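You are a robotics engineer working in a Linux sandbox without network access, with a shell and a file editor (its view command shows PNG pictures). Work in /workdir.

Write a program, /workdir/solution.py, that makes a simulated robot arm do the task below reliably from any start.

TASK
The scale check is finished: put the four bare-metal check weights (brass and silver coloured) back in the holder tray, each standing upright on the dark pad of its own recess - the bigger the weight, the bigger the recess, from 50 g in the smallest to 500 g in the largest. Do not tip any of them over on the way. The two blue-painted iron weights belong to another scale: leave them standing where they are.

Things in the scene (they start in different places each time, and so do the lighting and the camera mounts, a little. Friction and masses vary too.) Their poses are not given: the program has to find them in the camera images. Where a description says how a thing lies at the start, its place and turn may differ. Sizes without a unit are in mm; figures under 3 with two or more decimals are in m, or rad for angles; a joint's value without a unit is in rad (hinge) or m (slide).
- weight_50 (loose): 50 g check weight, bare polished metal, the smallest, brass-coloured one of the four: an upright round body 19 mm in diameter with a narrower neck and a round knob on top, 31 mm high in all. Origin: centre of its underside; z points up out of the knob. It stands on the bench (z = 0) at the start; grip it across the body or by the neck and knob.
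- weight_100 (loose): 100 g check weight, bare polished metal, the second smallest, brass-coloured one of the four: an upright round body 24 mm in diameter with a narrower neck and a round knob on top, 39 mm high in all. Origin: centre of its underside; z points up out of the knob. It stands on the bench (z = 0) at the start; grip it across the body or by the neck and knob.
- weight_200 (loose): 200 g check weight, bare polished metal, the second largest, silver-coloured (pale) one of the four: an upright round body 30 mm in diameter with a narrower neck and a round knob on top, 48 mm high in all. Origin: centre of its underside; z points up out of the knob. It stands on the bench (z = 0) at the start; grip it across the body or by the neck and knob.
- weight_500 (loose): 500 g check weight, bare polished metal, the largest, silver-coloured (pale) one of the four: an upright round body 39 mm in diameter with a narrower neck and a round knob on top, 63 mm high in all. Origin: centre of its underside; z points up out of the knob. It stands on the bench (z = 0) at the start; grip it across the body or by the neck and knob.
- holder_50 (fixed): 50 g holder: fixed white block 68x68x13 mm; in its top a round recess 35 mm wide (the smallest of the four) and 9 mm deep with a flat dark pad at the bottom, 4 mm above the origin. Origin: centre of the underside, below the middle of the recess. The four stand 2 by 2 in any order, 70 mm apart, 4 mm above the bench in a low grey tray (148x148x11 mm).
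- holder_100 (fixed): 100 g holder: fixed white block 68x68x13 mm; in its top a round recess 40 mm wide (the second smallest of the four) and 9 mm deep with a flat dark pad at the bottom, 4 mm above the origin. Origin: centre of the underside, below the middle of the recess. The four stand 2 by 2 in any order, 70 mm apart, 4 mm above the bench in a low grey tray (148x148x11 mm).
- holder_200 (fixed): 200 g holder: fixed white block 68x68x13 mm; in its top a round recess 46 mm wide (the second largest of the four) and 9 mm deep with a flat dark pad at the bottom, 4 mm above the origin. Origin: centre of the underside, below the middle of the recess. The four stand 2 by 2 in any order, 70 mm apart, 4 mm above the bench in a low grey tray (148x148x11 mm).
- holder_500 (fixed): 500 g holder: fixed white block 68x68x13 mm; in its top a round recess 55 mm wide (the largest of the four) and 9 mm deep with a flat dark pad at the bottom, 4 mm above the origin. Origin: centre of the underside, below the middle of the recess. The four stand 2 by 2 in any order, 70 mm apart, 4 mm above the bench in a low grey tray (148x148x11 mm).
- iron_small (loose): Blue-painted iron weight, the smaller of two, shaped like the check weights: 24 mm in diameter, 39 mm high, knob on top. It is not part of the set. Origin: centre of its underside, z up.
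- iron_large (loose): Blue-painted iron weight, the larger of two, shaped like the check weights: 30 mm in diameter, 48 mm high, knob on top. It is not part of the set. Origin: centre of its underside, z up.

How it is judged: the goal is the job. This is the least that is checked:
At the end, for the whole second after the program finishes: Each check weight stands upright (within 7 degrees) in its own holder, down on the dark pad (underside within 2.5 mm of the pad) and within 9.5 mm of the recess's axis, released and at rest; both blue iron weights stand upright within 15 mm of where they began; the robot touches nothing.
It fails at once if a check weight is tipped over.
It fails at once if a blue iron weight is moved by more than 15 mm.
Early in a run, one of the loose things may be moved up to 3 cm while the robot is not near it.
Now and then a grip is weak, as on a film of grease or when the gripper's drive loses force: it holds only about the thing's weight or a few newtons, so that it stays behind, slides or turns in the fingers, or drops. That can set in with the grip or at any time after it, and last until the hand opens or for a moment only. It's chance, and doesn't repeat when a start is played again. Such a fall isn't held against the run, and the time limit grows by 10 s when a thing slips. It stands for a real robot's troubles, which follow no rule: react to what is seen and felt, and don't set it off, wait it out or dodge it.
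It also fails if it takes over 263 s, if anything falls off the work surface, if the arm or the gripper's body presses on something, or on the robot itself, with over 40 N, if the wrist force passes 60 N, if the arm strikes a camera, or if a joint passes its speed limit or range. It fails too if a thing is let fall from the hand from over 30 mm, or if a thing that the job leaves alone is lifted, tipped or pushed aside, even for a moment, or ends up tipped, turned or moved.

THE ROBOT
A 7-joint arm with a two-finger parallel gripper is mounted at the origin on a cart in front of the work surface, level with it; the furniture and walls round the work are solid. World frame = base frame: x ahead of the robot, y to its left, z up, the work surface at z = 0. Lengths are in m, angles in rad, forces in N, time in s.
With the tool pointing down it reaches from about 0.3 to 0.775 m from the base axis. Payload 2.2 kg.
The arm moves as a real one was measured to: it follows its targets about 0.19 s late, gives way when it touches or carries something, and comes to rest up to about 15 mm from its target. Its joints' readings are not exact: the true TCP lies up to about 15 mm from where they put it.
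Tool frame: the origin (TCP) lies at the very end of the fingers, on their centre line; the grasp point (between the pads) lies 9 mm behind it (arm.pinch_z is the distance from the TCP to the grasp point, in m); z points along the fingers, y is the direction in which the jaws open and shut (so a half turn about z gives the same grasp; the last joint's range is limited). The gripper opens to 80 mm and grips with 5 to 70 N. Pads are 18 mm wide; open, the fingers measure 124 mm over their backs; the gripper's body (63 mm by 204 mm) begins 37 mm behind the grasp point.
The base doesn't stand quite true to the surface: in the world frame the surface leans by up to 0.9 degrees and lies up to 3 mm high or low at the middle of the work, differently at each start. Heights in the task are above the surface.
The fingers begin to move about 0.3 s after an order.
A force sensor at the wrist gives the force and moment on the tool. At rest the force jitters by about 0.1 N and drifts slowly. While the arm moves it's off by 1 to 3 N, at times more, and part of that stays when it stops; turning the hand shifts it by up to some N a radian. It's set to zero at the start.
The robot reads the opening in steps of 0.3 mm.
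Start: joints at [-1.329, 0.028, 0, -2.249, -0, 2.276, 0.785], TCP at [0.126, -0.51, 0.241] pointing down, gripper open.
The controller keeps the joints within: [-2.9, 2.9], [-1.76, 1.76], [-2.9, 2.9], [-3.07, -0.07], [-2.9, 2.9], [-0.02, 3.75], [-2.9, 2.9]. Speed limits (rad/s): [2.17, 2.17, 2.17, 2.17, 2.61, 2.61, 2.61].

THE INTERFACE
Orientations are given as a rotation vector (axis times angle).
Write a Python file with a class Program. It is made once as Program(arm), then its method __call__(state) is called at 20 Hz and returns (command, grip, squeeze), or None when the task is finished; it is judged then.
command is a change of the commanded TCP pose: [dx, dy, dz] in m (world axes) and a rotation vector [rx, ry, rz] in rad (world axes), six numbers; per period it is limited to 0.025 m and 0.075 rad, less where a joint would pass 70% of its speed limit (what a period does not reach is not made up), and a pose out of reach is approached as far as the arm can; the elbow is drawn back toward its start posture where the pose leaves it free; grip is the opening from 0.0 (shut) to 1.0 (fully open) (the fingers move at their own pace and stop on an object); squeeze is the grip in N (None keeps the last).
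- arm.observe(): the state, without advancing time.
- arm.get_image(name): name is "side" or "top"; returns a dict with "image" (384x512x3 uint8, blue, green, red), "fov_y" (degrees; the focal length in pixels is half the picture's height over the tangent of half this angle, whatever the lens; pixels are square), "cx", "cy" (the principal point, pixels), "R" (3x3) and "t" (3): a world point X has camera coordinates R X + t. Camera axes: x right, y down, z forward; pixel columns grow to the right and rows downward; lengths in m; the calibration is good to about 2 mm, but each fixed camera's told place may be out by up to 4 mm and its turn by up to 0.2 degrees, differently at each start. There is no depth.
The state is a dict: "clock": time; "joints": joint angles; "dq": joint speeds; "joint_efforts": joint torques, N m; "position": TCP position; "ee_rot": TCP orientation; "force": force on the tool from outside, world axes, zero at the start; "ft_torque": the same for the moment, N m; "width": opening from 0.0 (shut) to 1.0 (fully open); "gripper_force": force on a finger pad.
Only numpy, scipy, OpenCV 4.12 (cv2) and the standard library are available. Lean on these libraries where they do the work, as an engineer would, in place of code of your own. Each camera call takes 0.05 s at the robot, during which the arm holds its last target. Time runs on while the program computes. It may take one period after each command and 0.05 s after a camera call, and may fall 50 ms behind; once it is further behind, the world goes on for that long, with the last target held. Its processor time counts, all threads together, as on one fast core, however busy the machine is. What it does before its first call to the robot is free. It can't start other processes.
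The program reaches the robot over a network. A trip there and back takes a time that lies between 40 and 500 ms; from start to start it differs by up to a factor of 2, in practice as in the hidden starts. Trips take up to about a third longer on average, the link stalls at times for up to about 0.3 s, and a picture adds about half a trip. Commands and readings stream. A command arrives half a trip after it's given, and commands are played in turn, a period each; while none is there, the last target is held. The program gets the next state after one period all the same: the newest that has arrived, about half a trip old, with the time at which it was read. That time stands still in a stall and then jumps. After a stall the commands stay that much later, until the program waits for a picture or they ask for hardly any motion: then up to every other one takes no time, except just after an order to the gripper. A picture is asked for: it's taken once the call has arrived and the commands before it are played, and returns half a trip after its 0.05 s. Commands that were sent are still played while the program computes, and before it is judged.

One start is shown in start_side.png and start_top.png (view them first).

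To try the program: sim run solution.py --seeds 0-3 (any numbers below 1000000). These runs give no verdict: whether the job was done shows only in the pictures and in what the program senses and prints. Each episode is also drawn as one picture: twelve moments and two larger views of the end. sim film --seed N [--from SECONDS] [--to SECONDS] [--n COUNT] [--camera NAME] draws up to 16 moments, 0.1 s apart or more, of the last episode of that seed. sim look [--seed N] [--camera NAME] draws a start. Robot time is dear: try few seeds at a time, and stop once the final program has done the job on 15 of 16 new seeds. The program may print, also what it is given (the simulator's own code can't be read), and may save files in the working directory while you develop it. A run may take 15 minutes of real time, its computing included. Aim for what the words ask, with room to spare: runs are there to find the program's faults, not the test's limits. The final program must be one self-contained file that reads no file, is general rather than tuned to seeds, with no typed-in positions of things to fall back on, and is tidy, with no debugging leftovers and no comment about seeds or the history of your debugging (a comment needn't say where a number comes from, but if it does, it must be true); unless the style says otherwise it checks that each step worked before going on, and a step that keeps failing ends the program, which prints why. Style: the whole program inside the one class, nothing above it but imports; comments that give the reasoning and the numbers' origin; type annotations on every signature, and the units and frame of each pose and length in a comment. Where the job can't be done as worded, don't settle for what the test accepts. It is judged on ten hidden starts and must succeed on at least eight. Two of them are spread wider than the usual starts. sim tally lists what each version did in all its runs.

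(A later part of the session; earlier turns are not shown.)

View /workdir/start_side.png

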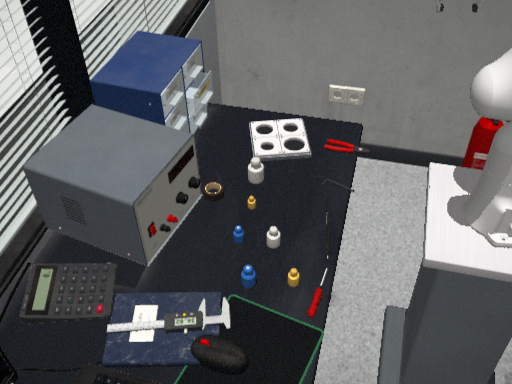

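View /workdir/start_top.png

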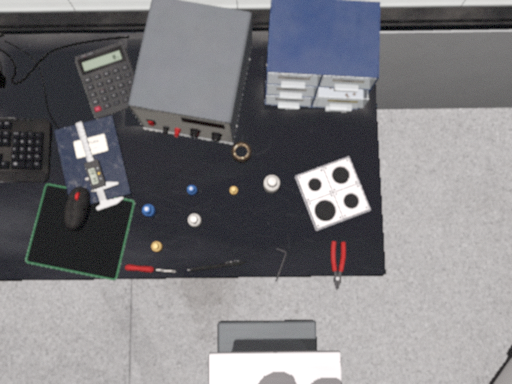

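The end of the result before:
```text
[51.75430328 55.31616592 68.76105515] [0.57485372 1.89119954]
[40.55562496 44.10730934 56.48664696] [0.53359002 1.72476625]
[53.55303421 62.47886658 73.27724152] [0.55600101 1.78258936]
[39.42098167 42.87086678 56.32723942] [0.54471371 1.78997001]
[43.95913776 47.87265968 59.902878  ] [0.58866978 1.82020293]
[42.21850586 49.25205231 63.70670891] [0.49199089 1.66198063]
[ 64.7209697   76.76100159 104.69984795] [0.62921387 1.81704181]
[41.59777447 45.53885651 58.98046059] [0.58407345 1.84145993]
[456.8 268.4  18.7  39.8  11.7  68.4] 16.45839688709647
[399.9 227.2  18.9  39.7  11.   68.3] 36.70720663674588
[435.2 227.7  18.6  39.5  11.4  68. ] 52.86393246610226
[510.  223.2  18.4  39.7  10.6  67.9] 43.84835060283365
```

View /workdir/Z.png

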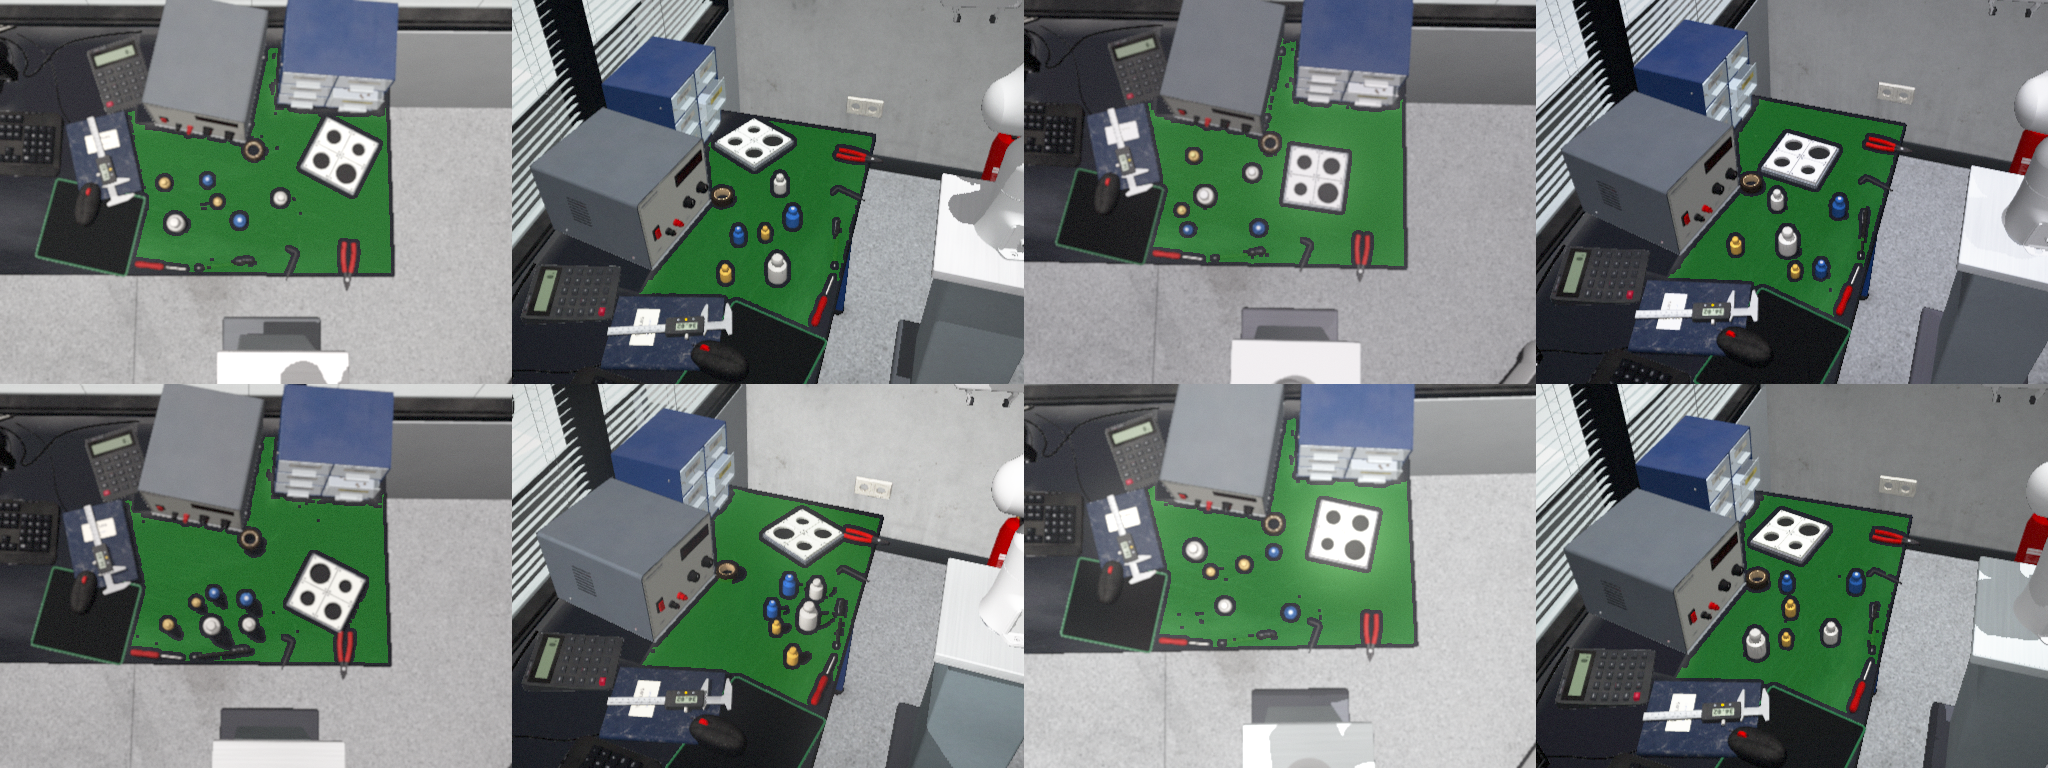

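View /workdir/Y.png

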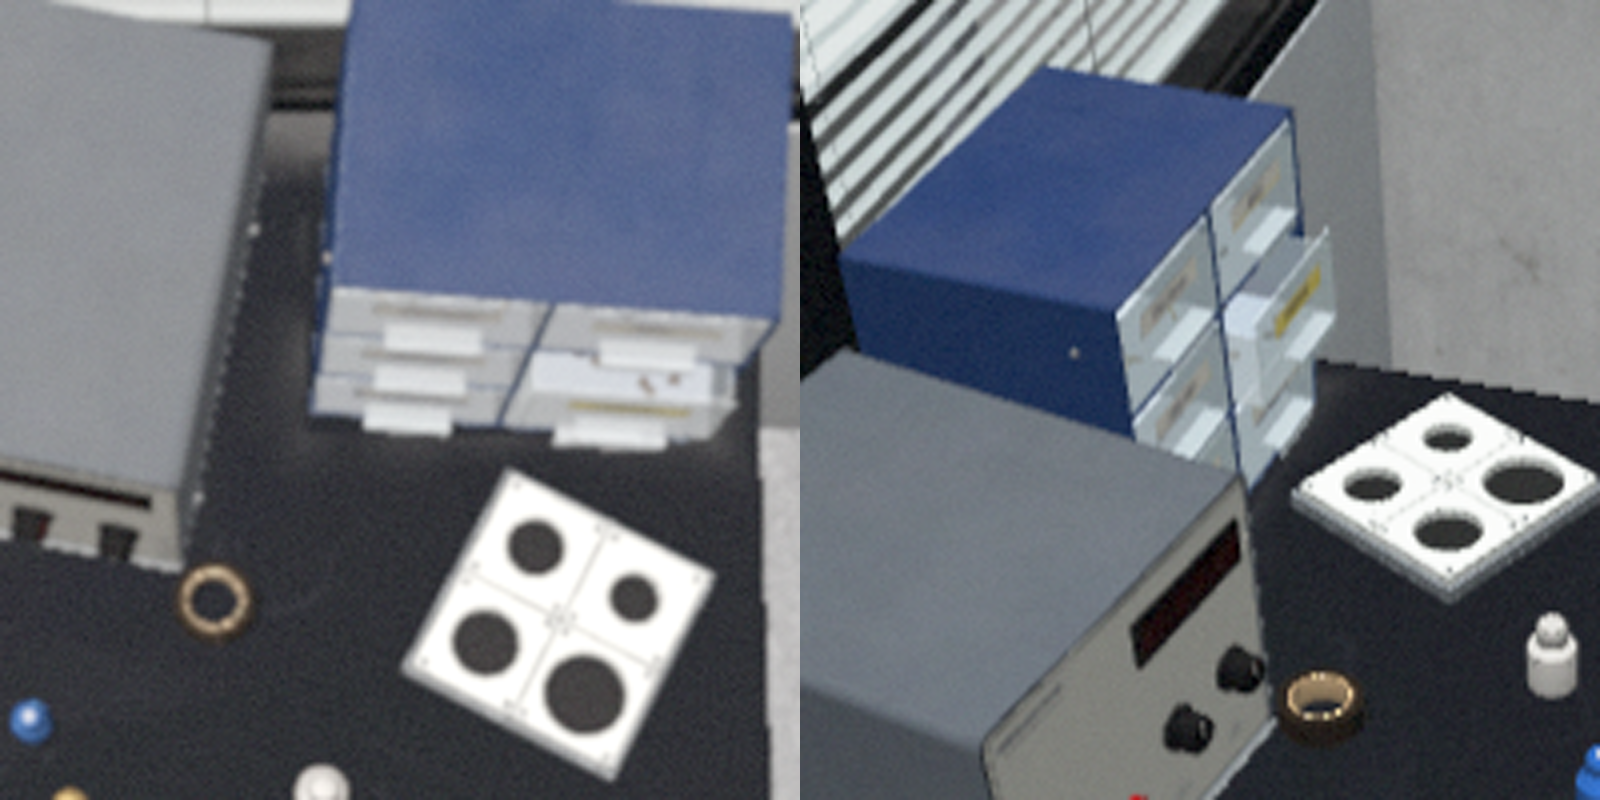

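```bash
cd /workdir; cat > solution.py <<'E'
from collections.abc import Generator, Iterable
from dataclasses import dataclass
from itertools import combinations, permutations
from typing import Any

import cv2
import numpy as np
from scipy.ndimage import distance_transform_edt, map_coordinates
from scipy.optimize import least_squares, linear_sum_assignment
from scipy.spatial.transform import Rotation


class Program:
    """Put four check weights back into the recesses of their tray.

    A recess leaves 8 mm of play, less than the errors of the arm's readings (15 mm)
    and of the cameras. So the program first fits those errors, from pictures of its
    own fingers and from light touches on the surface. Then it repeats: look, pick a
    weight, carry it low and round the others, and lower it until it is felt to stand.

    Units are m, rad, N and s. Two frames are used:
      world: the arm's base frame, (x, y, z);
      bench: (x, y, h), with world x and y, and h the height above the leaning surface.
    A "pose" is (x, y, h, yaw): the TCP in the bench frame, fingers pointing down, and
    the heading of the tool's x axis. At yaw 0 the jaws open along world y.
    A "pixel" is (column, row).
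    """

    Steps = Generator[np.ndarray, None, Any]  # yields one command per period

    class Failure(Exception):
        """The job cannot go on; the message says why."""

    class Slip(Exception):
        """The weight has left its place between the pads."""

    @dataclass(eq=False)
    class Weight:
        name: str
        colour: str
        radius: float  # m, of the body
        height: float  # m, with the knob
        recess_radius: float = 0.0  # m; 0 for the iron weights, which stay put
        base: np.ndarray | None = None  # centre of the underside, m, bench frame
        recess: np.ndarray | None = None  # centre of its pad, m, bench frame
        tries: int = 0

        @property
        def shoulder(self) -> float:
            """Height of the body, m (the ratio is fitted to side pictures)."""
            return 0.64 * self.height

        @property
        def grip_height(self) -> float:
            """TCP above the underside, m.

            The pads take the top 16 mm of the body, so the weight hangs below them,
            but the fingertips stay 3 mm above the rim of the 9 mm deep recess.
            """
            return max(self.shoulder - 0.016, 0.012)

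    PERIOD = 0.05  # s
    CAMERAS = ("top", "side")

    # The tray, from the task's description: m, heights in the bench frame.
    PAD_H = 0.008
    RIM_H = 0.017
    PITCH = 0.070
    TRAY_HALF = 0.074

    # The Franka Panda's modified DH table: a (m), d (m), alpha (quarter turns).
    # It reproduces this arm's TCP readings from its joint readings.
    LINKS = ((0, 0.333, 0), (0, 0, -1), (0, 0.316, 1), (0.0825, 0, 1),
             (-0.0825, 0.384, -1), (0, 0, 1))

    # One sigma of each fitted error, sized from the limits in the task's description.
    PRIOR = np.array(
        [0.008] * 6  # joints 1-6, rad (joint 7 does not move the TCP)
        + ([0.002] * 3 + [0.003] * 3) * 2  # each camera's turn (rad) and place (m)
        + [0.002, 0.008, 0.008])  # the surface's height (m) and its slopes in x and y
    PIXEL_SIGMA = 0.35  # px
    TOUCH_SIGMA = 0.0005  # m

    PARK = np.array([0.25, -0.38, 0.22])  # bench frame; the arm hides none of the work
    HOVER_H = 0.11  # m; 39 mm above the tallest weight standing in the tray
    PHOTO_H = 0.045  # m; the hand's body clears every weight even before calibration
    FREE_SPEED = 0.40  # m/s at the peak, under the limit of 0.025 m a period
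    CARRY_SPEED = 0.14  # m/s; a dropped weight needs about 0.25 m/s to topple itself
    FEEL_SPEED = 0.012  # m/s; with 0.6 s of delay the target overruns a contact by 7 mm
    TURN_SPEED = 1.1  # rad/s, under the limit of 0.075 rad a period
    TRIM_GAIN = 1.0  # 1/s; well damped with a loop delay of about 0.6 s
    CONTACT_FORCE = 4.5  # N, above the 1 to 3 N that the sensor is off in motion
    SQUEEZE = 40.0  # N, eight times the heaviest weight
    MAX_GAP = 0.080  # m between the open pads
    JAW_PLAY = 0.009  # m between each open pad and the weight
    MARGIN = 0.020  # m; clearance beyond this earns a plan nothing more
    SEATED = 0.008  # m off the recess's axis: the play of every weight in its recess
    MAX_TRIES = 4  # per weight

    # Floor plan of the arm's reach, for the distance maps: m, bench frame.
    CELL = 0.005
    GRID = np.stack(np.meshgrid(np.arange(0.2, 0.9, CELL), np.arange(-0.5, 0.5, CELL),
                                indexing="ij"), -1)

    def __init__(self, arm: Any) -> None:
        self.arm = arm
        self.checks = [self.Weight("500 g", "silver", 0.0195, 0.063, 0.0275),
                       self.Weight("200 g", "silver", 0.0150, 0.048, 0.0230),
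                       self.Weight("100 g", "brass", 0.0120, 0.039, 0.0200),
                       self.Weight("50 g", "brass", 0.0095, 0.031, 0.0175)]
        self.weights = self.checks + [self.Weight("small iron", "blue", 0.012, 0.039),
                                      self.Weight("large iron", "blue", 0.015, 0.048)]
        self.errors = np.zeros(len(self.PRIOR))  # the calibration, ordered as PRIOR
        self.landmarks: list[tuple[np.ndarray, dict]] = []  # bench point, pixel by camera
        self.sightings: list[tuple[dict, np.ndarray]] = []  # state, the TCP's side pixel
        self.touches: list[tuple[dict, float]] = []  # state at contact, h of the surface
        self.views: dict[str, dict] = {}  # newest picture of each camera
        self.first: dict[str, np.ndarray] = {}  # pictures with the tray still empty
        self.bare: dict[str, np.ndarray] = {}  # their pixels that show bare bench
        self.to_clutter = self.to_furniture = np.zeros(self.GRID.shape[:2])  # m
        self.state: dict = {}
        self.stale = 0  # periods since a new reading arrived
        self.goal = np.zeros(4)  # pose
        self.sent = (np.zeros(3), Rotation.identity())  # commanded TCP, world, as read
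        self.offset = np.zeros(3)  # m, world: true TCP minus read TCP, smoothed
        self.trim = np.zeros(6)  # m and rad, world: added to the goal against friction
        self.gap = self.MAX_GAP  # ordered opening, m
        self.held: Program.Weight | None = None  # watched for slipping
        self.script = self.run()

    def __call__(self, state: dict) -> tuple[np.ndarray, float, float] | None:
        self.stale = self.stale + 1 if state["clock"] == self.state.get("clock") else 0
        self.state = state
        try:
            command = next(self.script)
        except StopIteration:
            return None
        return command, self.gap / self.MAX_GAP, self.SQUEEZE

    # ------------------------------------------------------------------ the job

    def run(self) -> Steps:
        rotation = Rotation.from_rotvec(self.state["ee_rot"])
        self.sent = (np.array(self.state["position"]), rotation)
        self.goal = np.append(self.state["position"], rotation.as_euler("ZYX")[0])
        try:
            yield from self.park()
            self.survey()
            yield from self.calibrate()
            while True:
                yield from self.park()
                self.look()
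                waiting = [w for w in self.checks if not self.is_seated(w)]
                if not waiting:
                    print("Done: all four check weights are seen standing in their recesses.")
                    return
                yield from self.transfer(self.choose_next(waiting))
        except self.Failure as failure:
            print(f"Stopped: {failure}.")

    def is_seated(self, weight: Weight) -> bool:
        return bool(np.linalg.norm(weight.base - weight.recess) < self.SEATED)

    def transfer(self, weight: Weight) -> Steps:
        """One try at moving a weight; the next look tells what came of it."""
        weight.tries += 1
        if weight.tries > self.MAX_TRIES:
            raise self.Failure(f"the {weight.name} weight is not in its recess "
                               f"after {self.MAX_TRIES} tries")
        place, place_room = self.grasp_pose(weight, weight.recess, 0.0)
        pick, pick_room = self.grasp_pose(weight, weight.base, place[3])
        if min(place_room, pick_room) < 0:
            raise self.Failure(f"there is no room for the hand at the {weight.name} weight")
        route = self.plan_carry(weight, pick, place)
        if (yield from self.grasp(weight, pick)):
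            try:
                self.held = weight
                yield from self.glide([route[0]], 0.06)
                yield from self.wait(0.5)
                yield from self.glide(route, self.CARRY_SPEED)
                yield from self.settle(0.003)
                yield from self.set_down(weight, self.PAD_H)
            except self.Slip:
                self.held = None
                yield from self.recover(weight, place)
            self.held = None
        yield from self.move_fingers(2 * (weight.radius + self.JAW_PLAY))
        yield from self.rise()

    def grasp(self, weight: Weight, pick: np.ndarray) -> Steps:
        """Close the fingers on the weight's body at a pose; returns whether they did."""
        seen = self.sight_weights()
        self.gap = 2 * (weight.radius + self.JAW_PLAY)
        yield from self.travel(pick)
        yield from self.wait(0.5)
        # Something may have been moved since the look, and from here the side camera
        # still sees under the hand. 2.5 px are about 6 mm.
        self.views["side"] = self.arm.get_image("side")
        for other, (pixel, score) in self.sight_weights().items():
            before, old_score = seen[other]
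            if min(score, old_score) > 0.7 and np.linalg.norm(pixel - before) > 2.5:
                print(f"The {other.name} weight has moved; looking again.")
                return False
        yield from self.move_to_height(weight.base[2] + weight.height + 0.006, 0.12)
        yield from self.settle(0.002)
        if (yield from self.descend(pick[2], 0.025)):
            print(f"The fingers met something on the way down to the {weight.name} weight.")
            return False
        yield from self.settle(0.0015)
        yield from self.move_fingers(0.0)
        if not self.is_gripped(weight):
            print(f"The fingers did not close on the body of the {weight.name} weight.")
            return False
        return True

    def is_gripped(self, weight: Weight) -> bool:
        """Whether the opening fits the body; the knob is at least 7 mm narrower."""
        return abs(self.state["width"] * self.MAX_GAP - 2 * weight.radius) < 0.0025

    def set_down(self, weight: Weight, floor: float) -> Steps:
        """Lower the held weight until it stands on a surface at h = floor (m)."""
        standing = floor + weight.grip_height
        # A weak grip lets the fingers slide on down, so feel well past that height.
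        if not (yield from self.descend(standing - 0.030, self.FEEL_SPEED)):
            raise self.Failure(f"the {weight.name} weight met no surface to stand on")
        self.held = None
        yield from self.wait(0.3)

    def recover(self, weight: Weight, place: np.ndarray) -> Steps:
        """After a slip, put down whatever the fingers still hold."""
        yield from self.wait(0.8)
        if self.state["width"] * self.MAX_GAP < 0.3 * weight.radius:
            print(f"The {weight.name} weight slipped out of the fingers.")
            return
        print(f"The {weight.name} weight slid in the fingers; putting it down.")
        if self.tray_distance(self.goal[:2]) > weight.radius + 0.005:
            yield from self.set_down(weight, 0.0)
            return
        # On the tray only a recess is sure to be level: go on, as much higher as the
        # weight now hangs lower.
        if np.linalg.norm(self.goal[:2] - place[:2]) > 0.004:
            yield from self.move_to_height(self.RIM_H + weight.height + 0.005, 0.06)
            yield from self.glide([[*place[:2], self.goal[2], place[3]]], 0.06)
            yield from self.settle(0.003)
        yield from self.set_down(weight, self.PAD_H)

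    # -------------------------------------------------------------- calibration

    def calibrate(self) -> Steps:
        """Touch the surface and show the fingers to the side camera, across the work."""
        self.gap = 0.0
        centre = self.tray_centre()
        tray_touch, _ = self.best_yaw(np.append(centre, self.RIM_H), 0.0, None, 0.0)
        yield from self.touch(tray_touch)
        stations = [(pose, self.touch) for pose in self.touch_spots()]
        stations += [(pose, self.show_fingers) for pose in self.photo_spots()]
        for pose, visit in sorted(stations, key=lambda station: station[0][1]):
            yield from visit(pose)
        if len(self.sightings) < 2:
            raise self.Failure("the side camera could not make out the fingers")

    def touch(self, pose: np.ndarray) -> Steps:
        """Feel for the surface that is expected at a pose."""
        # Before the first touch the arm's 15 mm and the surface's lean are both unknown.
        doubt = 0.012 if self.touches else 0.024
        yield from self.travel(pose)
        yield from self.move_to_height(pose[2] + doubt, 0.12)
        yield from self.wait(0.5)
        if not (yield from self.descend(pose[2] - doubt - 0.015, self.FEEL_SPEED)):
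            raise self.Failure("the fingers did not feel the surface where it should be")
        self.touches.append((self.state, pose[2]))
        yield from self.rise()
        self.fit_errors()

    def show_fingers(self, pose: np.ndarray) -> Steps:
        """Find the shut fingers in the side picture, against the dark bench."""
        yield from self.travel(pose)
        yield from self.move_to_height(pose[2], 0.15)
        yield from self.wait(0.7)
        self.views["side"] = self.arm.get_image("side")
        yield from self.wait(0.1)
        pixel, score = self.find_fingers(self.state)
        if score > 0.55:
            self.sightings.append((self.state, pixel))
        yield from self.rise()
        self.fit_errors()

    def fit_errors(self) -> None:
        """Adjust joints, cameras and surface together to all that was seen and felt."""
        count = len(self.PRIOR)
        heights = np.array([point[2] for point, _ in self.landmarks])
        seen = {name: [(i, pixels[name]) for i, (_, pixels) in enumerate(self.landmarks)
                       if name in pixels] for name in self.CAMERAS}
        shown = [(s["position"], self.jacobian(s), pixel) for s, pixel in self.sightings]
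        felt = [(s["position"], self.jacobian(s), h) for s, h in self.touches]

        def residuals(values: np.ndarray) -> np.ndarray:
            self.errors = values[:count]
            points = self.to_world(np.c_[values[count:].reshape(-1, 2), heights])
            parts = [self.errors / self.PRIOR]
            for name, pairs in seen.items():
                rows, pixels = zip(*pairs)
                miss = self.project(name, points[list(rows)]) - pixels
                parts.append(miss.ravel() / self.PIXEL_SIGMA)
            for position, jacobian, pixel in shown:
                tcp = position + jacobian @ self.errors[:6]
                parts.append((self.project("side", tcp) - pixel) / self.PIXEL_SIGMA)
            for position, jacobian, h in felt:
                tcp = position + jacobian @ self.errors[:6]
                parts.append([(tcp[2] - self.surface_z(tcp) - h) / self.TOUCH_SIGMA])
            return np.concatenate(parts)

        start = np.concatenate([self.errors] + [point[:2] for point, _ in self.landmarks])
        fit = least_squares(residuals, start, loss="soft_l1", f_scale=2.0, x_scale=0.003,
                            ftol=1e-4, max_nfev=15)
        self.errors = fit.x[:count]
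        # The landmarks are the very arrays that the weights hold, so these move along.
        for (point, _), xy in zip(self.landmarks, fit.x[count:].reshape(-1, 2)):
            point[:2] = xy

    def jacobian(self, state: dict) -> np.ndarray:
        """TCP shift (m, world) per rad of joints 1-6."""
        origin, frame, columns = np.zeros(3), np.eye(3), []
        for (a, d, alpha), angle in zip(self.LINKS, state["joints"]):
            origin = origin + a * frame[:, 0]
            frame = frame @ Rotation.from_euler("XZ", [alpha * np.pi / 2, angle]).as_matrix()
            origin = origin + d * frame[:, 2]
            columns.append(np.cross(frame[:, 2], state["position"] - origin))
        return np.array(columns).T

    def surface_z(self, points: np.ndarray) -> np.ndarray:
        """World z (m) of the surface under points; it leans about x = 0.5 m, y = 0."""
        level, slope_x, slope_y = self.errors[-3:]
        return level + slope_x * (points[..., 0] - 0.5) + slope_y * points[..., 1]

    def to_world(self, points: np.ndarray) -> np.ndarray:
        """Bench-frame points in the world frame, m."""
        world = np.array(points, float)
        world[..., 2] += self.surface_z(world)
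        return world

    def camera(self, name: str) -> tuple[np.ndarray, np.ndarray, float, np.ndarray]:
        """Corrected R, t (m), focal length (px) and principal point (pixel)."""
        view, start = self.views[name], 6 + 6 * self.CAMERAS.index(name)
        turn = cv2.Rodrigues(self.errors[start:start + 3])[0]
        focal = view["image"].shape[0] / 2 / np.tan(np.radians(view["fov_y"]) / 2)
        return (turn @ view["R"], turn @ view["t"] + self.errors[start + 3:start + 6],
                focal, np.array([view["cx"], view["cy"]]))

    def project(self, name: str, points: np.ndarray) -> np.ndarray:
        """Pixels of world points (m)."""
        rotation, shift, focal, centre = self.camera(name)
        local = points @ rotation.T + shift
        return centre + focal * local[..., :2] / local[..., 2:]

    def pixels(self, name: str, points: np.ndarray) -> np.ndarray:
        """Pixels of bench-frame points (m)."""
        return self.project(name, self.to_world(points))

    def unproject(self, name: str, pixel: np.ndarray, h: float) -> np.ndarray:
        """The bench-frame point at height h (m) that a pixel shows."""
        rotation, shift, focal, centre = self.camera(name)
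        eye, ray = -rotation.T @ shift, rotation.T @ np.append((pixel - centre) / focal, 1)
        above = [p[2] - self.surface_z(p) - h for p in (eye, eye + ray)]
        return np.append((eye + ray * above[0] / (above[0] - above[1]))[:2], h)

    # ------------------------------------------------------------------- vision

    def take_pictures(self) -> None:
        self.views = {name: self.arm.get_image(name) for name in self.CAMERAS}

    def survey(self) -> None:
        """The first look: find the tray, the weights and the free space."""
        for _ in range(3):
            self.take_pictures()
            self.landmarks = self.find_recesses()
            found = self.find_on_bench() if self.landmarks else {}
            if len(found) == len(self.weights):
                break
        else:
            missing = [w.name + " weight" for w in self.weights if w not in found]
            raise self.Failure("could not find the "
                               + (", ".join(missing) if self.landmarks else "tray"))
        for weight, landmark in found.items():
            weight.base = landmark[0]
            self.landmarks.append(landmark)
        self.first = {name: view["image"] for name, view in self.views.items()}
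        self.fit_errors()
        self.map_free_space()

    def look(self) -> None:
        """Find every weight again, on the bench or in the tray."""
        for _ in range(3):
            self.take_pictures()
            bases = {w: landmark[0] for w, landmark in self.find_on_bench().items()}
            in_tray = [w for w in self.checks if w not in bases]
            # Those already seated go first, so that they explain their own pixels.
            for weight in sorted(in_tray, key=self.is_seated, reverse=True):
                others = {w: bases.get(w, w.base) for w in self.weights
                          if w is not weight and (w in bases or w in in_tray
                                                  and self.is_seated(w))}
                base = self.find_in_tray(weight, others)
                if base is not None:
                    bases[weight] = base
            missing = [w.name for w in self.weights if w not in bases]
            if not missing:
                for weight, base in bases.items():
                    weight.base = base
                return
        raise self.Failure(f"the {', '.join(missing)} weight is not seen standing upright")

    @staticmethod
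    def ring(radius: float, h: float) -> np.ndarray:
        """Points (m) of a level circle about the vertical axis."""
        angles = np.linspace(0, 2 * np.pi, 24, endpoint=False)
        return np.c_[radius * np.cos(angles), radius * np.sin(angles), np.full(24, h)]

    def outline(self, name: str, weight: Weight, base: np.ndarray) -> list[np.ndarray]:
        """Pixel sets whose hulls make up a weight standing at base (m, bench frame)."""
        # The knob is a flattened ball, 0.6 of the body across, as fitted to side pictures.
        wide, tall = 0.6 * weight.radius, 0.35 * weight.radius
        body = [self.ring(weight.radius, h) for h in (0.0, weight.shoulder)]
        knob = [self.ring(wide * np.cos(a), weight.height - tall + tall * np.sin(a))
                for a in (-0.8, 0.0, 0.5, 1.0)]
        return [self.pixels(name, base + np.vstack(part)) for part in (body, knob)]

    @staticmethod
    def paint(canvas: np.ndarray, shapes: Iterable[np.ndarray], value: float) -> None:
        """Fill the hull of each pixel set, with corners placed to 1/16 px."""
        for shape in shapes:
            hull = cv2.convexHull(np.round(shape * 16).astype(np.int32))
            cv2.fillConvexPoly(canvas, hull, value, shift=4)

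    @staticmethod
    def sample(image: np.ndarray, pixels: np.ndarray) -> np.ndarray:
        return map_coordinates(image, [pixels[..., 1], pixels[..., 0]], order=1)

    def match(self, cover: np.ndarray, shapes: list[np.ndarray], reach: int,
              ignore: Iterable[np.ndarray] = ()) -> tuple[np.ndarray, float]:
        """Slide a silhouette up to `reach` px over a 0..1 map; returns shift and score.

        The score is the mean inside the silhouette less the mean in a 2 px border
        round it: 1 for a perfect fit, less for a blob of another size or shape.
        """
        zoom, points = 6, np.vstack(shapes)
        low = np.floor(points.min(0)) - 3
        size = (np.ceil(points.max(0)) + 4 - low).astype(int)
        inside = np.zeros(size[::-1] * zoom, np.uint8)
        self.paint(inside, [(s - low + 0.5) * zoom - 0.5 for s in shapes], 1)
        disc = cv2.getStructuringElement(cv2.MORPH_ELLIPSE, (4 * zoom + 1,) * 2)
        border = cv2.dilate(inside, disc) - inside
        for mask in (inside, border):
            self.paint(mask, [(s - low + 0.5) * zoom - 0.5 for s in ignore], 0)
        kernel = (inside / inside.sum() - border / border.sum()).astype(np.float32)
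        patch = cv2.getRectSubPix(cover, (size + 2 * reach).tolist(),
                                  (low + (size - 1) / 2).tolist())
        patch = cv2.resize(patch, None, fx=zoom, fy=zoom)
        _, score, _, best = cv2.minMaxLoc(cv2.matchTemplate(patch, kernel, cv2.TM_CCORR))
        return np.array(best) / zoom - reach, score

    def colour_maps(self, name: str) -> dict[str, np.ndarray]:
        """How far each pixel (0..1) is covered by a small thing of each colour."""
        image = self.views[name]["image"].astype(np.float32)
        # An opening wider than any weight leaves the bench, with its glare and shadows.
        bench = cv2.morphologyEx(cv2.blur(image, (3, 3)), cv2.MORPH_OPEN, np.ones((25, 25)))
        excess = image - bench
        level = excess.max(2)
        # An edge lies at half the brightness next to it, be that side lit or shaded.
        cover = level / np.maximum(cv2.dilate(level, np.ones((3, 3))), 50)
        cover = np.clip(2 * cover - 0.5, 0, 1)
        blue, green, red = cv2.split(cv2.GaussianBlur(excess, (0, 0), 1.2))
        peak = np.maximum(np.maximum(blue, red), 10)
        return {"brass": cover * (np.minimum(red, green) - blue > 0.22 * peak),
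                "blue": cover * (blue - red > 0.25 * peak),
                "silver": cover * (np.abs(blue - red) < 0.25 * peak)}

    def find_recesses(self) -> list[tuple[np.ndarray, dict]]:
        """Find four dark discs in a 70 mm square; returns them as landmarks."""
        grey = self.views["top"]["image"].min(2)
        depth = (self.PAD_H + self.RIM_H) / 2
        square = self.PITCH * np.sqrt([1, 1, 1, 1, 2, 2])
        for level in (150, 180, 120, 90):  # glare and dim light move the best threshold
            contours, _ = cv2.findContours((grey < level).astype(np.uint8), cv2.RETR_LIST,
                                           cv2.CHAIN_APPROX_NONE)
            discs = []
            for contour in contours:
                pixel, radius = cv2.minEnclosingCircle(contour)
                area = cv2.contourArea(contour)
                if 4 < radius < 15 and area > 0.7 * np.pi * radius ** 2:
                    discs.append((area, self.unproject("top", np.array(pixel), depth)))
            for four in combinations(sorted(discs, key=lambda disc: -disc[0]), 4):
                sides = [np.linalg.norm(a[1] - b[1]) for a, b in combinations(four, 2)]
                if np.abs(np.sort(sides) - square).max() < 0.006:
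                    for weight, (_, point) in zip(self.checks, four):
                        weight.recess = np.append(point[:2], self.PAD_H)
                    return [self.sight_recess(weight) for weight in self.checks]
        return []

    def sight_recess(self, weight: Weight) -> tuple[np.ndarray, dict]:
        """Locate a recess by the part of its pad that shows through its opening."""
        pixels = {}
        for name in self.CAMERAS:
            pad, rim = (self.pixels(name, weight.recess + self.ring(weight.recess_radius, h))
                        .astype(np.float32) for h in (0.0, self.RIM_H - self.PAD_H))
            shape = cv2.intersectConvexConvex(pad, rim)[1].reshape(-1, 2)
            grey = self.views[name]["image"].min(2).astype(np.float32)
            centre = self.pixels(name, weight.recess)
            dark, white = np.percentile(cv2.getRectSubPix(grey, (21, 21), centre.tolist()),
                                        (10, 90))
            cover = np.clip(1.5 - 2.5 * (grey - dark) / max(white - dark, 1), 0, 1)
            shift, score = self.match(cover.astype(np.float32), [shape], 6)
            if score > 0.7 or name == "top":
                pixels[name] = centre + shift
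        return weight.recess, pixels

    def find_on_bench(self) -> dict[Weight, tuple[np.ndarray, dict]]:
        """Find the weights that stand on the bench, as landmarks."""
        maps = {name: self.colour_maps(name) for name in self.CAMERAS}
        found = {}
        for colour, cover in maps["top"].items():
            # Blobs of a weight's size (8 to 16 px across) within the arm's reach.
            blobs = cv2.GaussianBlur(cover, (0, 0), 3.5) - cv2.GaussianBlur(cover, (0, 0), 7)
            peaks = (blobs == cv2.dilate(blobs, np.ones((9, 9)))) & (blobs > 0.15)
            spots = [self.unproject("top", pixel, 0.02) * (1, 1, 0)
                     for pixel in np.argwhere(peaks)[:, ::-1]]
            spots = [spot for spot in spots if 0.3 < np.hypot(*spot[:2]) < 0.78
                     and self.tray_distance(spot[:2]) > 0]
            kinds = [w for w in self.weights if w.colour == colour]
            fits = [[self.sight_weight(w, spot, maps) for spot in spots] for w in kinds]
            scores = np.array([[score for score, _ in row] for row in fits])
            for i, j in zip(*linear_sum_assignment(scores, maximize=True)):
                if scores[i, j] > 0:
                    found[kinds[i]] = fits[i][j][1]
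        return found

    def sight_weight(self, weight: Weight, spot: np.ndarray,
                     maps: dict) -> tuple[float, tuple[np.ndarray, dict]]:
        """Test for a weight upright near a spot (m, bench frame): score and landmark."""
        shift, top = self.match(maps["top"][weight.colour],
                                self.outline("top", weight, spot), 3)
        pixels = {"top": self.pixels("top", spot) + shift}
        base = self.unproject("top", pixels["top"], 0.0)
        if top < 0.6:
            return 0.0, (base, pixels)
        shift, side = self.match(maps["side"][weight.colour],
                                 self.outline("side", weight, base), 6)
        # From the side a weight may be partly hidden, or merge with one behind it.
        if side > 0.75:
            pixels["side"] = self.pixels("side", base) + shift
        return (top + 0.5 * side if side > 0.3 else 0.0), (base, pixels)

    def sight_weights(self) -> dict[Weight, tuple[np.ndarray, float]]:
        """Side-view shift (px) and score of each bench weight, within 3 cm of its place."""
        maps = self.colour_maps("side")
        return {w: self.match(maps[w.colour], self.outline("side", w, w.base), 14)
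                for w in self.weights if w.base[2] == 0}

    def find_in_tray(self, weight: Weight, others: dict) -> np.ndarray | None:
        """Where a weight stands in or on the tray (m, bench frame), if it does.

        Silver hardly shows on white, so this goes by what has changed since the tray
        was empty. `others` gives the bases of the other weights, whose pixels are skipped.
        """
        steps = np.arange(-0.1, 0.1, 0.001)
        xy = self.tray_centre() + np.stack(np.meshgrid(steps, steps), -1).reshape(-1, 2)
        xy = xy[self.tray_distance(xy) < 0]
        sunk = np.any([np.linalg.norm(xy - w.recess[:2], axis=1)
                       < w.recess_radius - weight.radius + 0.002 for w in self.checks], 0)
        bases = np.c_[xy, np.where(sunk, self.PAD_H, self.RIM_H)]
        scores = np.zeros(len(bases))
        for name in self.CAMERAS:
            now, then = (i.astype(np.float32) for i in (self.views[name]["image"],
                                                        self.first[name]))
            white = np.percentile(self.sample(then.max(2), self.pixels(name, bases)), 75)
            change = np.clip((np.abs(now - then).max(2) - 10) / 20, 0, 1)
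            # Over a dark pad a weight must show; over white a pale one need not.
            gain = np.clip((now - then).max(2) / (0.2 * white) - 1.5, -1, 1)
            evidence = np.where(then.max(2) < 0.6 * white, gain, 0.7 * change - 0.2)
            evidence = evidence.astype(np.float32)
            for other, base in others.items():
                self.paint(evidence, self.outline(name, other, base), 0)
            origin = self.pixels(name, weight.recess)
            kernel = np.zeros((61, 61), np.float32)
            self.paint(kernel, [s - origin + 30
                                for s in self.outline(name, weight, weight.recess)], 1)
            scores += self.sample(cv2.filter2D(evidence, -1, kernel / kernel.sum()),
                                  self.pixels(name, bases)) / 2
        return bases[scores.argmax()] if scores.max() > 0.15 else None

    def find_fingers(self, state: dict) -> tuple[np.ndarray, float]:
        """The TCP's pixel in the side picture, and the score of the match."""
        tcp = state["position"] + self.jacobian(state) @ self.errors[:6]
        axes = Rotation.from_rotvec(state["ee_rot"]).as_matrix()
        rotation, shift, _, _ = self.camera("side")
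        near = np.sign(axes[:, 0] @ (-rotation.T @ shift - tcp))

        def face(corners: list[tuple[float, float]], side: int) -> np.ndarray:
            """Pixels of (outward, upward) points, m, on the fingers' near face."""
            local = np.array([(near * 0.009, side * y, -z) for y, z in corners])
            return self.project("side", tcp + local @ axes.T)

        # The grey part of a finger behind its black pad, measured in side pictures.
        tip = [(0.0095, 0.0), (0.0145, 0.0), (0.0155, 0.015), (0.0090, 0.015)]
        shank = [(0.0090, 0.015), (0.0155, 0.015), (0.0255, 0.036), (0.0080, 0.036)]
        body = [(-0.05, 0.033), (0.05, 0.033), (0.05, 0.06), (-0.05, 0.06)]
        shapes = [face(part, side) for part in (tip, shank) for side in (-1, 1)]
        shift, score = self.match(self.colour_maps("side")["silver"], shapes, 12,
                                  [face(body, 1)])
        return self.project("side", tcp) + shift, score

    def map_free_space(self) -> None:
        """Build the maps of distance to clutter on the bench and to tall furniture."""
        clear = {}
        tray = self.GRID[self.tray_distance(self.GRID) < 0.012]
        tray = np.vstack([np.c_[tray, np.full(len(tray), h)] for h in (0.0, self.RIM_H)])
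        for name in self.CAMERAS:
            # Bare bench is the edgeless region that the weights stand in. Noise stays
            # under 2 grey levels a pixel; a Sobel kernel has a gain of 8.
            grey = cv2.GaussianBlur(self.first[name].max(2).astype(np.float32), (0, 0), 1.0)
            slope = np.hypot(cv2.Sobel(grey, -1, 1, 0), cv2.Sobel(grey, -1, 0, 1)) / 8
            smooth = cv2.erode((slope < 2.5).astype(np.uint8), np.ones((3, 3)))
            labels = cv2.connectedComponents(smooth, connectivity=4)[1]
            around = np.vstack([w.base + self.ring(0.045, 0.0) for w in self.weights])
            columns, rows = self.pixels(name, around).astype(int).T
            bench = np.bincount(labels[rows, columns])[1:].argmax() + 1
            self.bare[name] = cv2.dilate((labels == bench).astype(np.float32), np.ones((5, 5)))
            clear[name] = self.bare[name].copy()
            for weight in self.weights:  # these are tracked on their own
                self.paint(clear[name], [(s - s.mean(0)) * 1.8 + s.mean(0) for s in
                                         self.outline(name, weight, weight.base)], 1)

        def shows_clear(name: str, h: float) -> np.ndarray:
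            points = np.dstack([self.GRID, np.full(self.GRID.shape[:2], h)])
            return self.sample(clear[name], self.pixels(name, points)) > 0.5

        floor = shows_clear("top", 0.0)
        self.to_clutter = distance_transform_edt(floor) * self.CELL
        for name in self.CAMERAS:
            self.paint(clear[name], [self.pixels(name, tray)], 1)
        # Space at the height of the hand's body is empty if either camera sees the
        # bench through it. Off the bench's near edge and its two ends nothing stands.
        hidden = np.any([~shows_clear("top", h) & ~shows_clear("side", h)
                         for h in (0.065, 0.10)], 0)
        low, high = self.GRID[floor].min(0) + 0.04, self.GRID[floor].max(0) - 0.04
        hidden &= (self.GRID > low).all(-1) & (self.GRID[..., 1] < high[1])
        hidden = cv2.morphologyEx(hidden.astype(np.uint8), cv2.MORPH_OPEN, np.ones((7, 7)))
        self.to_furniture = (distance_transform_edt(1 - hidden)
                             - distance_transform_edt(hidden)) * self.CELL

    # ----------------------------------------------------------------- planning

    def tray_centre(self) -> np.ndarray:
        """(x, y), m, bench frame."""
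        return np.mean([w.recess[:2] for w in self.checks], 0)

    def tray_distance(self, xy: np.ndarray) -> np.ndarray:
        """How far (m) points of the bench frame lie outside the tray; negative on it."""
        centre = self.tray_centre()
        # The recesses lie on the diagonals; four times their bearings all agree.
        diagonal = np.angle(sum(complex(*(w.recess[:2] - centre)) ** 4
                                for w in self.checks)) / 4
        local = ((xy - centre) @ [1, 1j]) * np.exp(-1j * (diagonal + np.pi / 4))
        return np.maximum(np.abs(local.real), np.abs(local.imag)) - self.TRAY_HALF

    def read_map(self, distances: np.ndarray, xy: np.ndarray) -> np.ndarray:
        cells = np.moveaxis((xy - self.GRID[0, 0]) / self.CELL, -1, 0)
        return map_coordinates(distances, cells, order=1, mode="nearest")

    def clearance(self, poses: np.ndarray, gap: float, skip: Weight | None) -> np.ndarray:
        """Least distance (m) from the hand, open by gap (m), to weights and furniture."""
        xy, h, yaw = poses[..., :2], poses[..., 2], poses[..., 3]
        across = np.stack([np.cos(yaw), np.sin(yaw)], -1)
        along = np.stack([-np.sin(yaw), np.cos(yaw)], -1)
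        # The hand as boxes: half sizes across and along the jaws, underside above the TCP.
        boxes = ((0.009, gap / 2 + 0.015, 0.0), (0.010, gap / 2 + 0.020, 0.014),
                 (0.011, gap / 2 + 0.026, 0.024), (0.032, 0.104, 0.046))
        room = [self.read_map(self.to_furniture, xy + along * s) - 0.030
                for s in (-0.085, -0.04, 0.0, 0.04, 0.085)]
        for weight in self.weights:
            if weight is skip:
                continue
            x, y = (np.abs(((weight.base[:2] - xy) * axis).sum(-1)) for axis in (across, along))
            for half_x, half_y, underside in boxes:
                beside = np.hypot(np.maximum(x - half_x, 0), np.maximum(y - half_y, 0))
                for radius, top in ((weight.radius, weight.shoulder),
                                    (0.6 * weight.radius, weight.height)):
                    room.append(np.maximum(beside - radius,
                                           h + underside - weight.base[2] - top))
        # Joint 7 ends at 2.9 rad; it reads about 0.79 + bearing - yaw.
        room.append(np.where(np.arctan2(xy[..., 1], xy[..., 0]) - yaw < 1.95, 1.0, -1.0))
        return np.min(room, 0)

    def best_yaw(self, point: np.ndarray, gap: float, skip: Weight | None,
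                 liked: float) -> tuple[np.ndarray, float]:
        """The roomiest pose with the TCP at a point (bench frame), and its clearance (m)."""
        yaws = np.radians(np.arange(-90, 91, 5))
        poses = np.c_[np.tile(point, (len(yaws), 1)), yaws]
        room = np.minimum(self.clearance(poses, gap, skip), self.MARGIN)
        best = np.argmax(room - 0.001 * np.abs(yaws - liked))
        return poses[best], room[best]

    def grasp_pose(self, weight: Weight, base: np.ndarray,
                   liked: float) -> tuple[np.ndarray, float]:
        """Pose and clearance (m) for the open hand round a weight standing at base."""
        return self.best_yaw(base + (0, 0, weight.grip_height),
                             2 * (weight.radius + self.JAW_PLAY), weight, liked)

    def choose_next(self, waiting: list[Weight]) -> Weight:
        """The first weight of the order whose tightest grasp or release is roomiest."""
        actual = {w: w.base for w in waiting}
        known: dict[tuple, float] = {}

        def room(weight: Program.Weight, moved: frozenset) -> float:
            if (weight, moved) not in known:
                for other in moved:
                    other.base = other.recess
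                known[weight, moved] = min(self.grasp_pose(weight, base, 0.0)[1]
                                           for base in (weight.base, weight.recess))
                for other in moved:
                    other.base = actual[other]
            return known[weight, moved]

        def merit(order: tuple) -> tuple:
            return tuple(sorted(round(room(w, frozenset(order[:i])), 3)
                                for i, w in enumerate(order)))

        return max(permutations(waiting), key=merit)[0]

    def plan_carry(self, weight: Weight, pick: np.ndarray, place: np.ndarray) -> np.ndarray:
        """Poses along a level curve from above the pick pose to above the place pose.

        A weight can slip at any time, so the curve stays low and, as far as it can,
        over bare bench and away from the other weights.
        """
        t = np.linspace(0, 1, 40)[:, None]
        bends = np.random.default_rng(0).normal(size=(2, 250, 1, 4)) * (0.11, 0.11, 0, 0)
        bends *= np.linspace(0, 1, 250)[:, None, None]
        curves = (pick + t * (place - pick)
                  + 3 * t * (1 - t) * ((1 - t) * bends[0] + t * bends[1]))
        xy = curves[..., :2]
        lengths = np.linalg.norm(np.gradient(xy, axis=1), axis=-1)
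        others = [w for w in self.weights if w is not weight]
        beside = np.array([np.linalg.norm(xy - w.base[:2], axis=-1) - w.radius - weight.radius
                           for w in others])
        tops = np.array([w.base[2] + w.height for w in others])[:, None, None]
        off_bench = self.read_map(self.to_clutter, xy) < weight.radius
        off_tray = self.tray_distance(xy) > weight.radius + 0.015
        risk = (1 + 3 * off_bench + 6 * (off_bench & off_tray)
                + 10 * np.clip(1 - beside.min(0) / self.MARGIN, 0, 2))
        # The lowest TCP: a weight that has slid to its shoulder still clears the rim,
        # and the fingers pass over one that has dropped to the bench.
        lowest = max(self.RIM_H + 0.006 + weight.shoulder, weight.height + 0.005,
                     pick[2] + 0.012)
        best_cost, best = np.inf, None
        for extra in (0.0, 0.015, 0.03, 0.05):
            curves[..., 2] = lowest + extra
            under = lowest + extra - weight.grip_height - tops
            room = np.minimum(self.clearance(curves, 2 * weight.radius, weight),
                              np.maximum(beside, under).min(0))
            tight = np.maximum(0.014 - room, 0)  # friction alone strays by about 6 mm
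            costs = (risk * lengths).sum(1) + 15 * extra + 200 * tight.max(1) + 20 * tight.sum(1)
            if costs.min() < best_cost:
                best_cost, best = costs.min(), curves[costs.argmin()].copy()
        return best

    def spots_among_things(self, reach: float) -> np.ndarray:
        """(x, y) grid points, bench frame, within reach (m) of the hull of the work."""
        things = [w.base[:2] for w in self.weights] + [w.recess[:2] for w in self.checks]
        hull = cv2.convexHull(np.float32(things))
        points = self.GRID[::2, ::2].reshape(-1, 2)
        return points[[cv2.pointPolygonTest(hull, p.tolist(), True) > -reach for p in points]]

    def touch_spots(self) -> list[np.ndarray]:
        """Two roomy poses on bare bench that span a wide triangle with the tray."""
        xy = self.spots_among_things(0.04)
        xy = xy[self.read_map(self.to_clutter, xy) > 0.04]
        yaws = np.radians([0, -30, 30, -60, 60, -90])
        poses = np.array([[(x, y, 0.0, yaw) for yaw in yaws] for x, y in xy]).reshape(-1, 4)
        # The arm may be 15 mm off, and a weight may have been moved since the look.
        room = self.clearance(poses, 0.0, None)
        poses = poses[room >= min(0.04, np.percentile(room, 95))]
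        arms = poses[:, :2] - self.tray_centre()
        areas = np.abs(np.outer(arms[:, 0], arms[:, 1]) - np.outer(arms[:, 1], arms[:, 0]))
        return list(poses[list(np.unravel_index(areas.argmax(), areas.shape))])

    def photo_spots(self) -> list[np.ndarray]:
        """Poses, spread over the work, where the side camera sees fingers on bare bench."""
        rotation, shift, _, _ = self.camera("side")
        xy = self.spots_among_things(0.06)
        sight = xy - (-rotation.T @ shift)[:2]
        poses = np.c_[xy, np.full(len(xy), self.PHOTO_H), np.arctan2(sight[:, 1], sight[:, 0])]
        # The shut fingers fill about 26 x 14 px above the TCP's pixel; add 4 px all round.
        backdrop = cv2.blur(self.bare["side"], (35, 25))
        backdrop = self.sample(backdrop, self.pixels("side", poses[:, :3]) - (0, 4))
        room = self.clearance(poses, 0.0, None)
        poses = poses[(backdrop > 0.97) & (room > 0.025)]
        if len(poses) == 0:
            raise self.Failure("there is no free place to show the fingers to the camera")
        chosen = [poses[np.linalg.norm(poses[:, :2] - self.tray_centre(), axis=1).argmin()]]
        for _ in range(2):
            apart = np.min([np.linalg.norm(poses[:, :2] - c[:2], axis=1) for c in chosen], 0)
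            chosen.append(poses[apart.argmax()])
        return chosen

    # ------------------------------------------------------------------- motion

    def goal_rotation(self) -> Rotation:
        return Rotation.from_euler("ZX", [self.goal[3], np.pi])

    def miss(self) -> np.ndarray:
        """Goal minus true TCP pose: m and rad, world."""
        shift = self.to_world(self.goal[:3]) - self.state["position"] - self.offset
        turn = self.goal_rotation() * Rotation.from_rotvec(self.state["ee_rot"]).inv()
        return np.append(shift, turn.as_rotvec())

    def tick(self, trimmed: Iterable[float] = (0,) * 6) -> Steps:
        """One period toward the goal, integrating the miss on the flagged axes."""
        if self.held is not None and not self.is_gripped(self.held):
            raise self.Slip
        self.offset += 0.3 * (self.jacobian(self.state) @ self.errors[:6] - self.offset)
        if not self.stale:
            self.trim += self.TRIM_GAIN * self.PERIOD * self.miss() * trimmed
            # The arm rests at most 15 mm off; more than that would be pressing on something.
            self.trim = np.clip(self.trim, *np.outer([-1, 1], [0.018] * 3 + [0.04] * 3))
        position = self.to_world(self.goal[:3]) - self.offset + self.trim[:3]
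        rotation = Rotation.from_rotvec(self.trim[3:]) * self.goal_rotation()
        command = np.append(position - self.sent[0], (rotation * self.sent[1].inv()).as_rotvec())
        self.sent = (position, rotation)
        yield command

    def wait(self, seconds: float) -> Steps:
        for _ in range(round(seconds / self.PERIOD)):
            yield from self.tick()

    def glide(self, poses: Iterable, speed: float) -> Steps:
        """Move through poses, starting and ending softly, at a peak speed in m/s."""
        path = np.vstack([self.goal, *poses])
        steps = np.diff(path, axis=0)
        seconds = np.maximum(np.linalg.norm(steps[:, :3], axis=1) / speed,
                             np.abs(steps[:, 3]) / self.TURN_SPEED)
        marks = np.append(0, np.cumsum(seconds + 1e-9))
        # Speed ramps up over 0.4 s and down again.
        count = int(np.ceil(marks[-1] / self.PERIOD))
        progress = np.cumsum(np.convolve(np.ones(count), np.ones(8)))
        sideways = np.linalg.norm(path[-1, :2] - path[0, :2]) > 0.03
        for mark in progress / progress[-1] * marks[-1]:
            self.goal = np.array([np.interp(mark, marks, column) for column in path.T])
            if sideways:  # friction will leave another miss at the new place
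                self.trim *= (0.9, 0.9, 1.0 if self.held else 0.9, 0.9, 0.9, 0.9)
            yield from self.tick()

    def move_to_height(self, h: float, speed: float) -> Steps:
        yield from self.glide([[*self.goal[:2], h, self.goal[3]]], speed)

    def rise(self) -> Steps:
        yield from self.move_to_height(self.HOVER_H, 0.15)

    def park(self) -> Steps:
        yield from self.glide([[*self.PARK, self.goal[3]]], self.FREE_SPEED)
        yield from self.wait(0.3)

    def travel(self, pose: np.ndarray) -> Steps:
        """Go to the hover height over a pose, turning the hand where there is most room."""
        t = np.linspace(0, 1, 21)
        end = np.array([*pose[:2], self.HOVER_H, pose[3]])
        paths = np.tile(self.goal + t[:, None] * (end - self.goal), (3, 1, 1))
        for path, turned in zip(paths[1:], (t / 0.3, (t - 0.7) / 0.3)):
            path[:, 3] = self.goal[3] + np.clip(turned, 0, 1) * (end[3] - self.goal[3])
        room = np.minimum(self.clearance(paths, self.gap, None), self.MARGIN)
        yield from self.glide(paths[room.sum(1).argmax()], self.FREE_SPEED)

    def settle(self, tolerance: float) -> Steps:
        """Trim away the miss that friction leaves, to a tolerance in m (or for 4 s)."""
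        yield from self.wait(0.5)
        good = 0
        for _ in range(round(4.0 / self.PERIOD)):
            good = good + 1 if np.abs(self.miss()[:3]).max() < tolerance else 0
            if good >= 4:
                return
            yield from self.tick((1,) * 6)
        if np.abs(self.miss()[:3]).max() > 0.006:
            raise self.Failure("the arm does not reach its target")

    def descend(self, h: float, speed: float) -> Steps:
        """Go straight down to h (m) at speed (m/s); returns True on stopping at a contact."""
        forces = []
        while self.goal[2] > h:
            forces.append(self.state["force"][2])
            if len(forces) > 4 and np.mean(forces[-2:]) > np.mean(forces[:4]) + self.CONTACT_FORCE:
                return True
            if self.stale < 2:  # never go on blind through a stall of the link
                self.goal[2] = max(h, self.goal[2] - speed * self.PERIOD)
            yield from self.tick((1, 1, 0, 1, 1, 1))
        return False

    def move_fingers(self, gap: float) -> Steps:
        """Order an opening (m) and wait until the fingers have stopped."""
        self.gap = gap
        yield from self.wait(0.8)  # their 0.3 s to start, and the trip over the network
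        widths = []
        while len(widths) < 5 or np.ptp(widths[-5:]) > 0.005 and len(widths) < 60:
            if not self.stale:
                widths.append(self.state["width"])
            yield from self.tick()
E
cat > off.py <<'E'
import pickle,glob,numpy as np,cv2,time,sys
from solution import Program
np.set_printoptions(precision=1,suppress=True,linewidth=200)
fs=sorted(glob.glob('data/cap*'),key=lambda f:int(f.split('_')[1]))
class A:
    def __init__(s,d): s.d=d
    def get_image(s,n): return s.d['im'][0][n]
L=[]
for f in fs:
    p=Program(A(pickle.load(open(f,'rb')))); t=time.process_time()
    p.survey(); t1=time.process_time()
    ts=p.touch_spots(); ps=p.photo_spots(); t2=time.process_time()
    res=[[ (p.pixels(n,pt)-px[n])[1] if n in px else np.nan for pt,px in p.landmarks] for n in ('side',)]
    maps={n:p.colour_maps(n) for n in p.CAMERAS}
    sc=[[p.match(maps[n][w.colour],p.outline(n,w,w.base),3)[1] for w in p.weights] for n in p.CAMERAS]
    print(f,'t %.2f %.2f'%(t1-t,t2-t1),np.array(res[0]),np.array(sc).ravel().round(2).tolist())
    I=p.views['top']['image'].copy(); I=cv2.resize(I,None,fx=2,fy=2)
    def P(x,h=0): return tuple((p.pixels('top',np.r_[x[:2],h])*2+.5).astype(int).tolist())
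    for g in p.GRID[p.to_furniture<0]: cv2.circle(I,P(g),1,(0,0,255),-1)
    for x in ts: cv2.circle(I,P(x),6,(0,255,0),2)
    for x in ps: cv2.circle(I,P(x),6,(255,255,0),2)
    wait=list(p.checks);o=[]
    while wait:
        t=time.process_time();w=p.choose_next(wait);wait.remove(w)
        pl,r1=p.grasp_pose(w,w.recess,0.);pk,r2=p.grasp_pose(w,w.base,pl[3]);r=p.plan_carry(w,pk,pl)
        o.append('%s y%d/%d r%d/%d h%d c%d t%.2f'%(w.name,np.degrees(pk[3]),np.degrees(pl[3]),r2*1e3,r1*1e3,(r[0,2]-w.grip_height)*1e3,p.clearance(r,2*w.radius,w).min()*1e3,time.process_time()-t))
        cv2.polylines(I,[np.array([P(x) for x in r])],False,(0,255,255) if w.colour=='brass' else (255,0,255))
        w.base=w.recess
    print('   ',o)
    L.append(I[170:570,220:820])
L+=[L[0]*0]*(-len(L)%3)
cv2.imwrite('Z.png',np.vstack([np.hstack(L[i:i+3]) for i in range(0,len(L),3)]))
E
OMP_NUM_THREADS=1 python3 off.py
```

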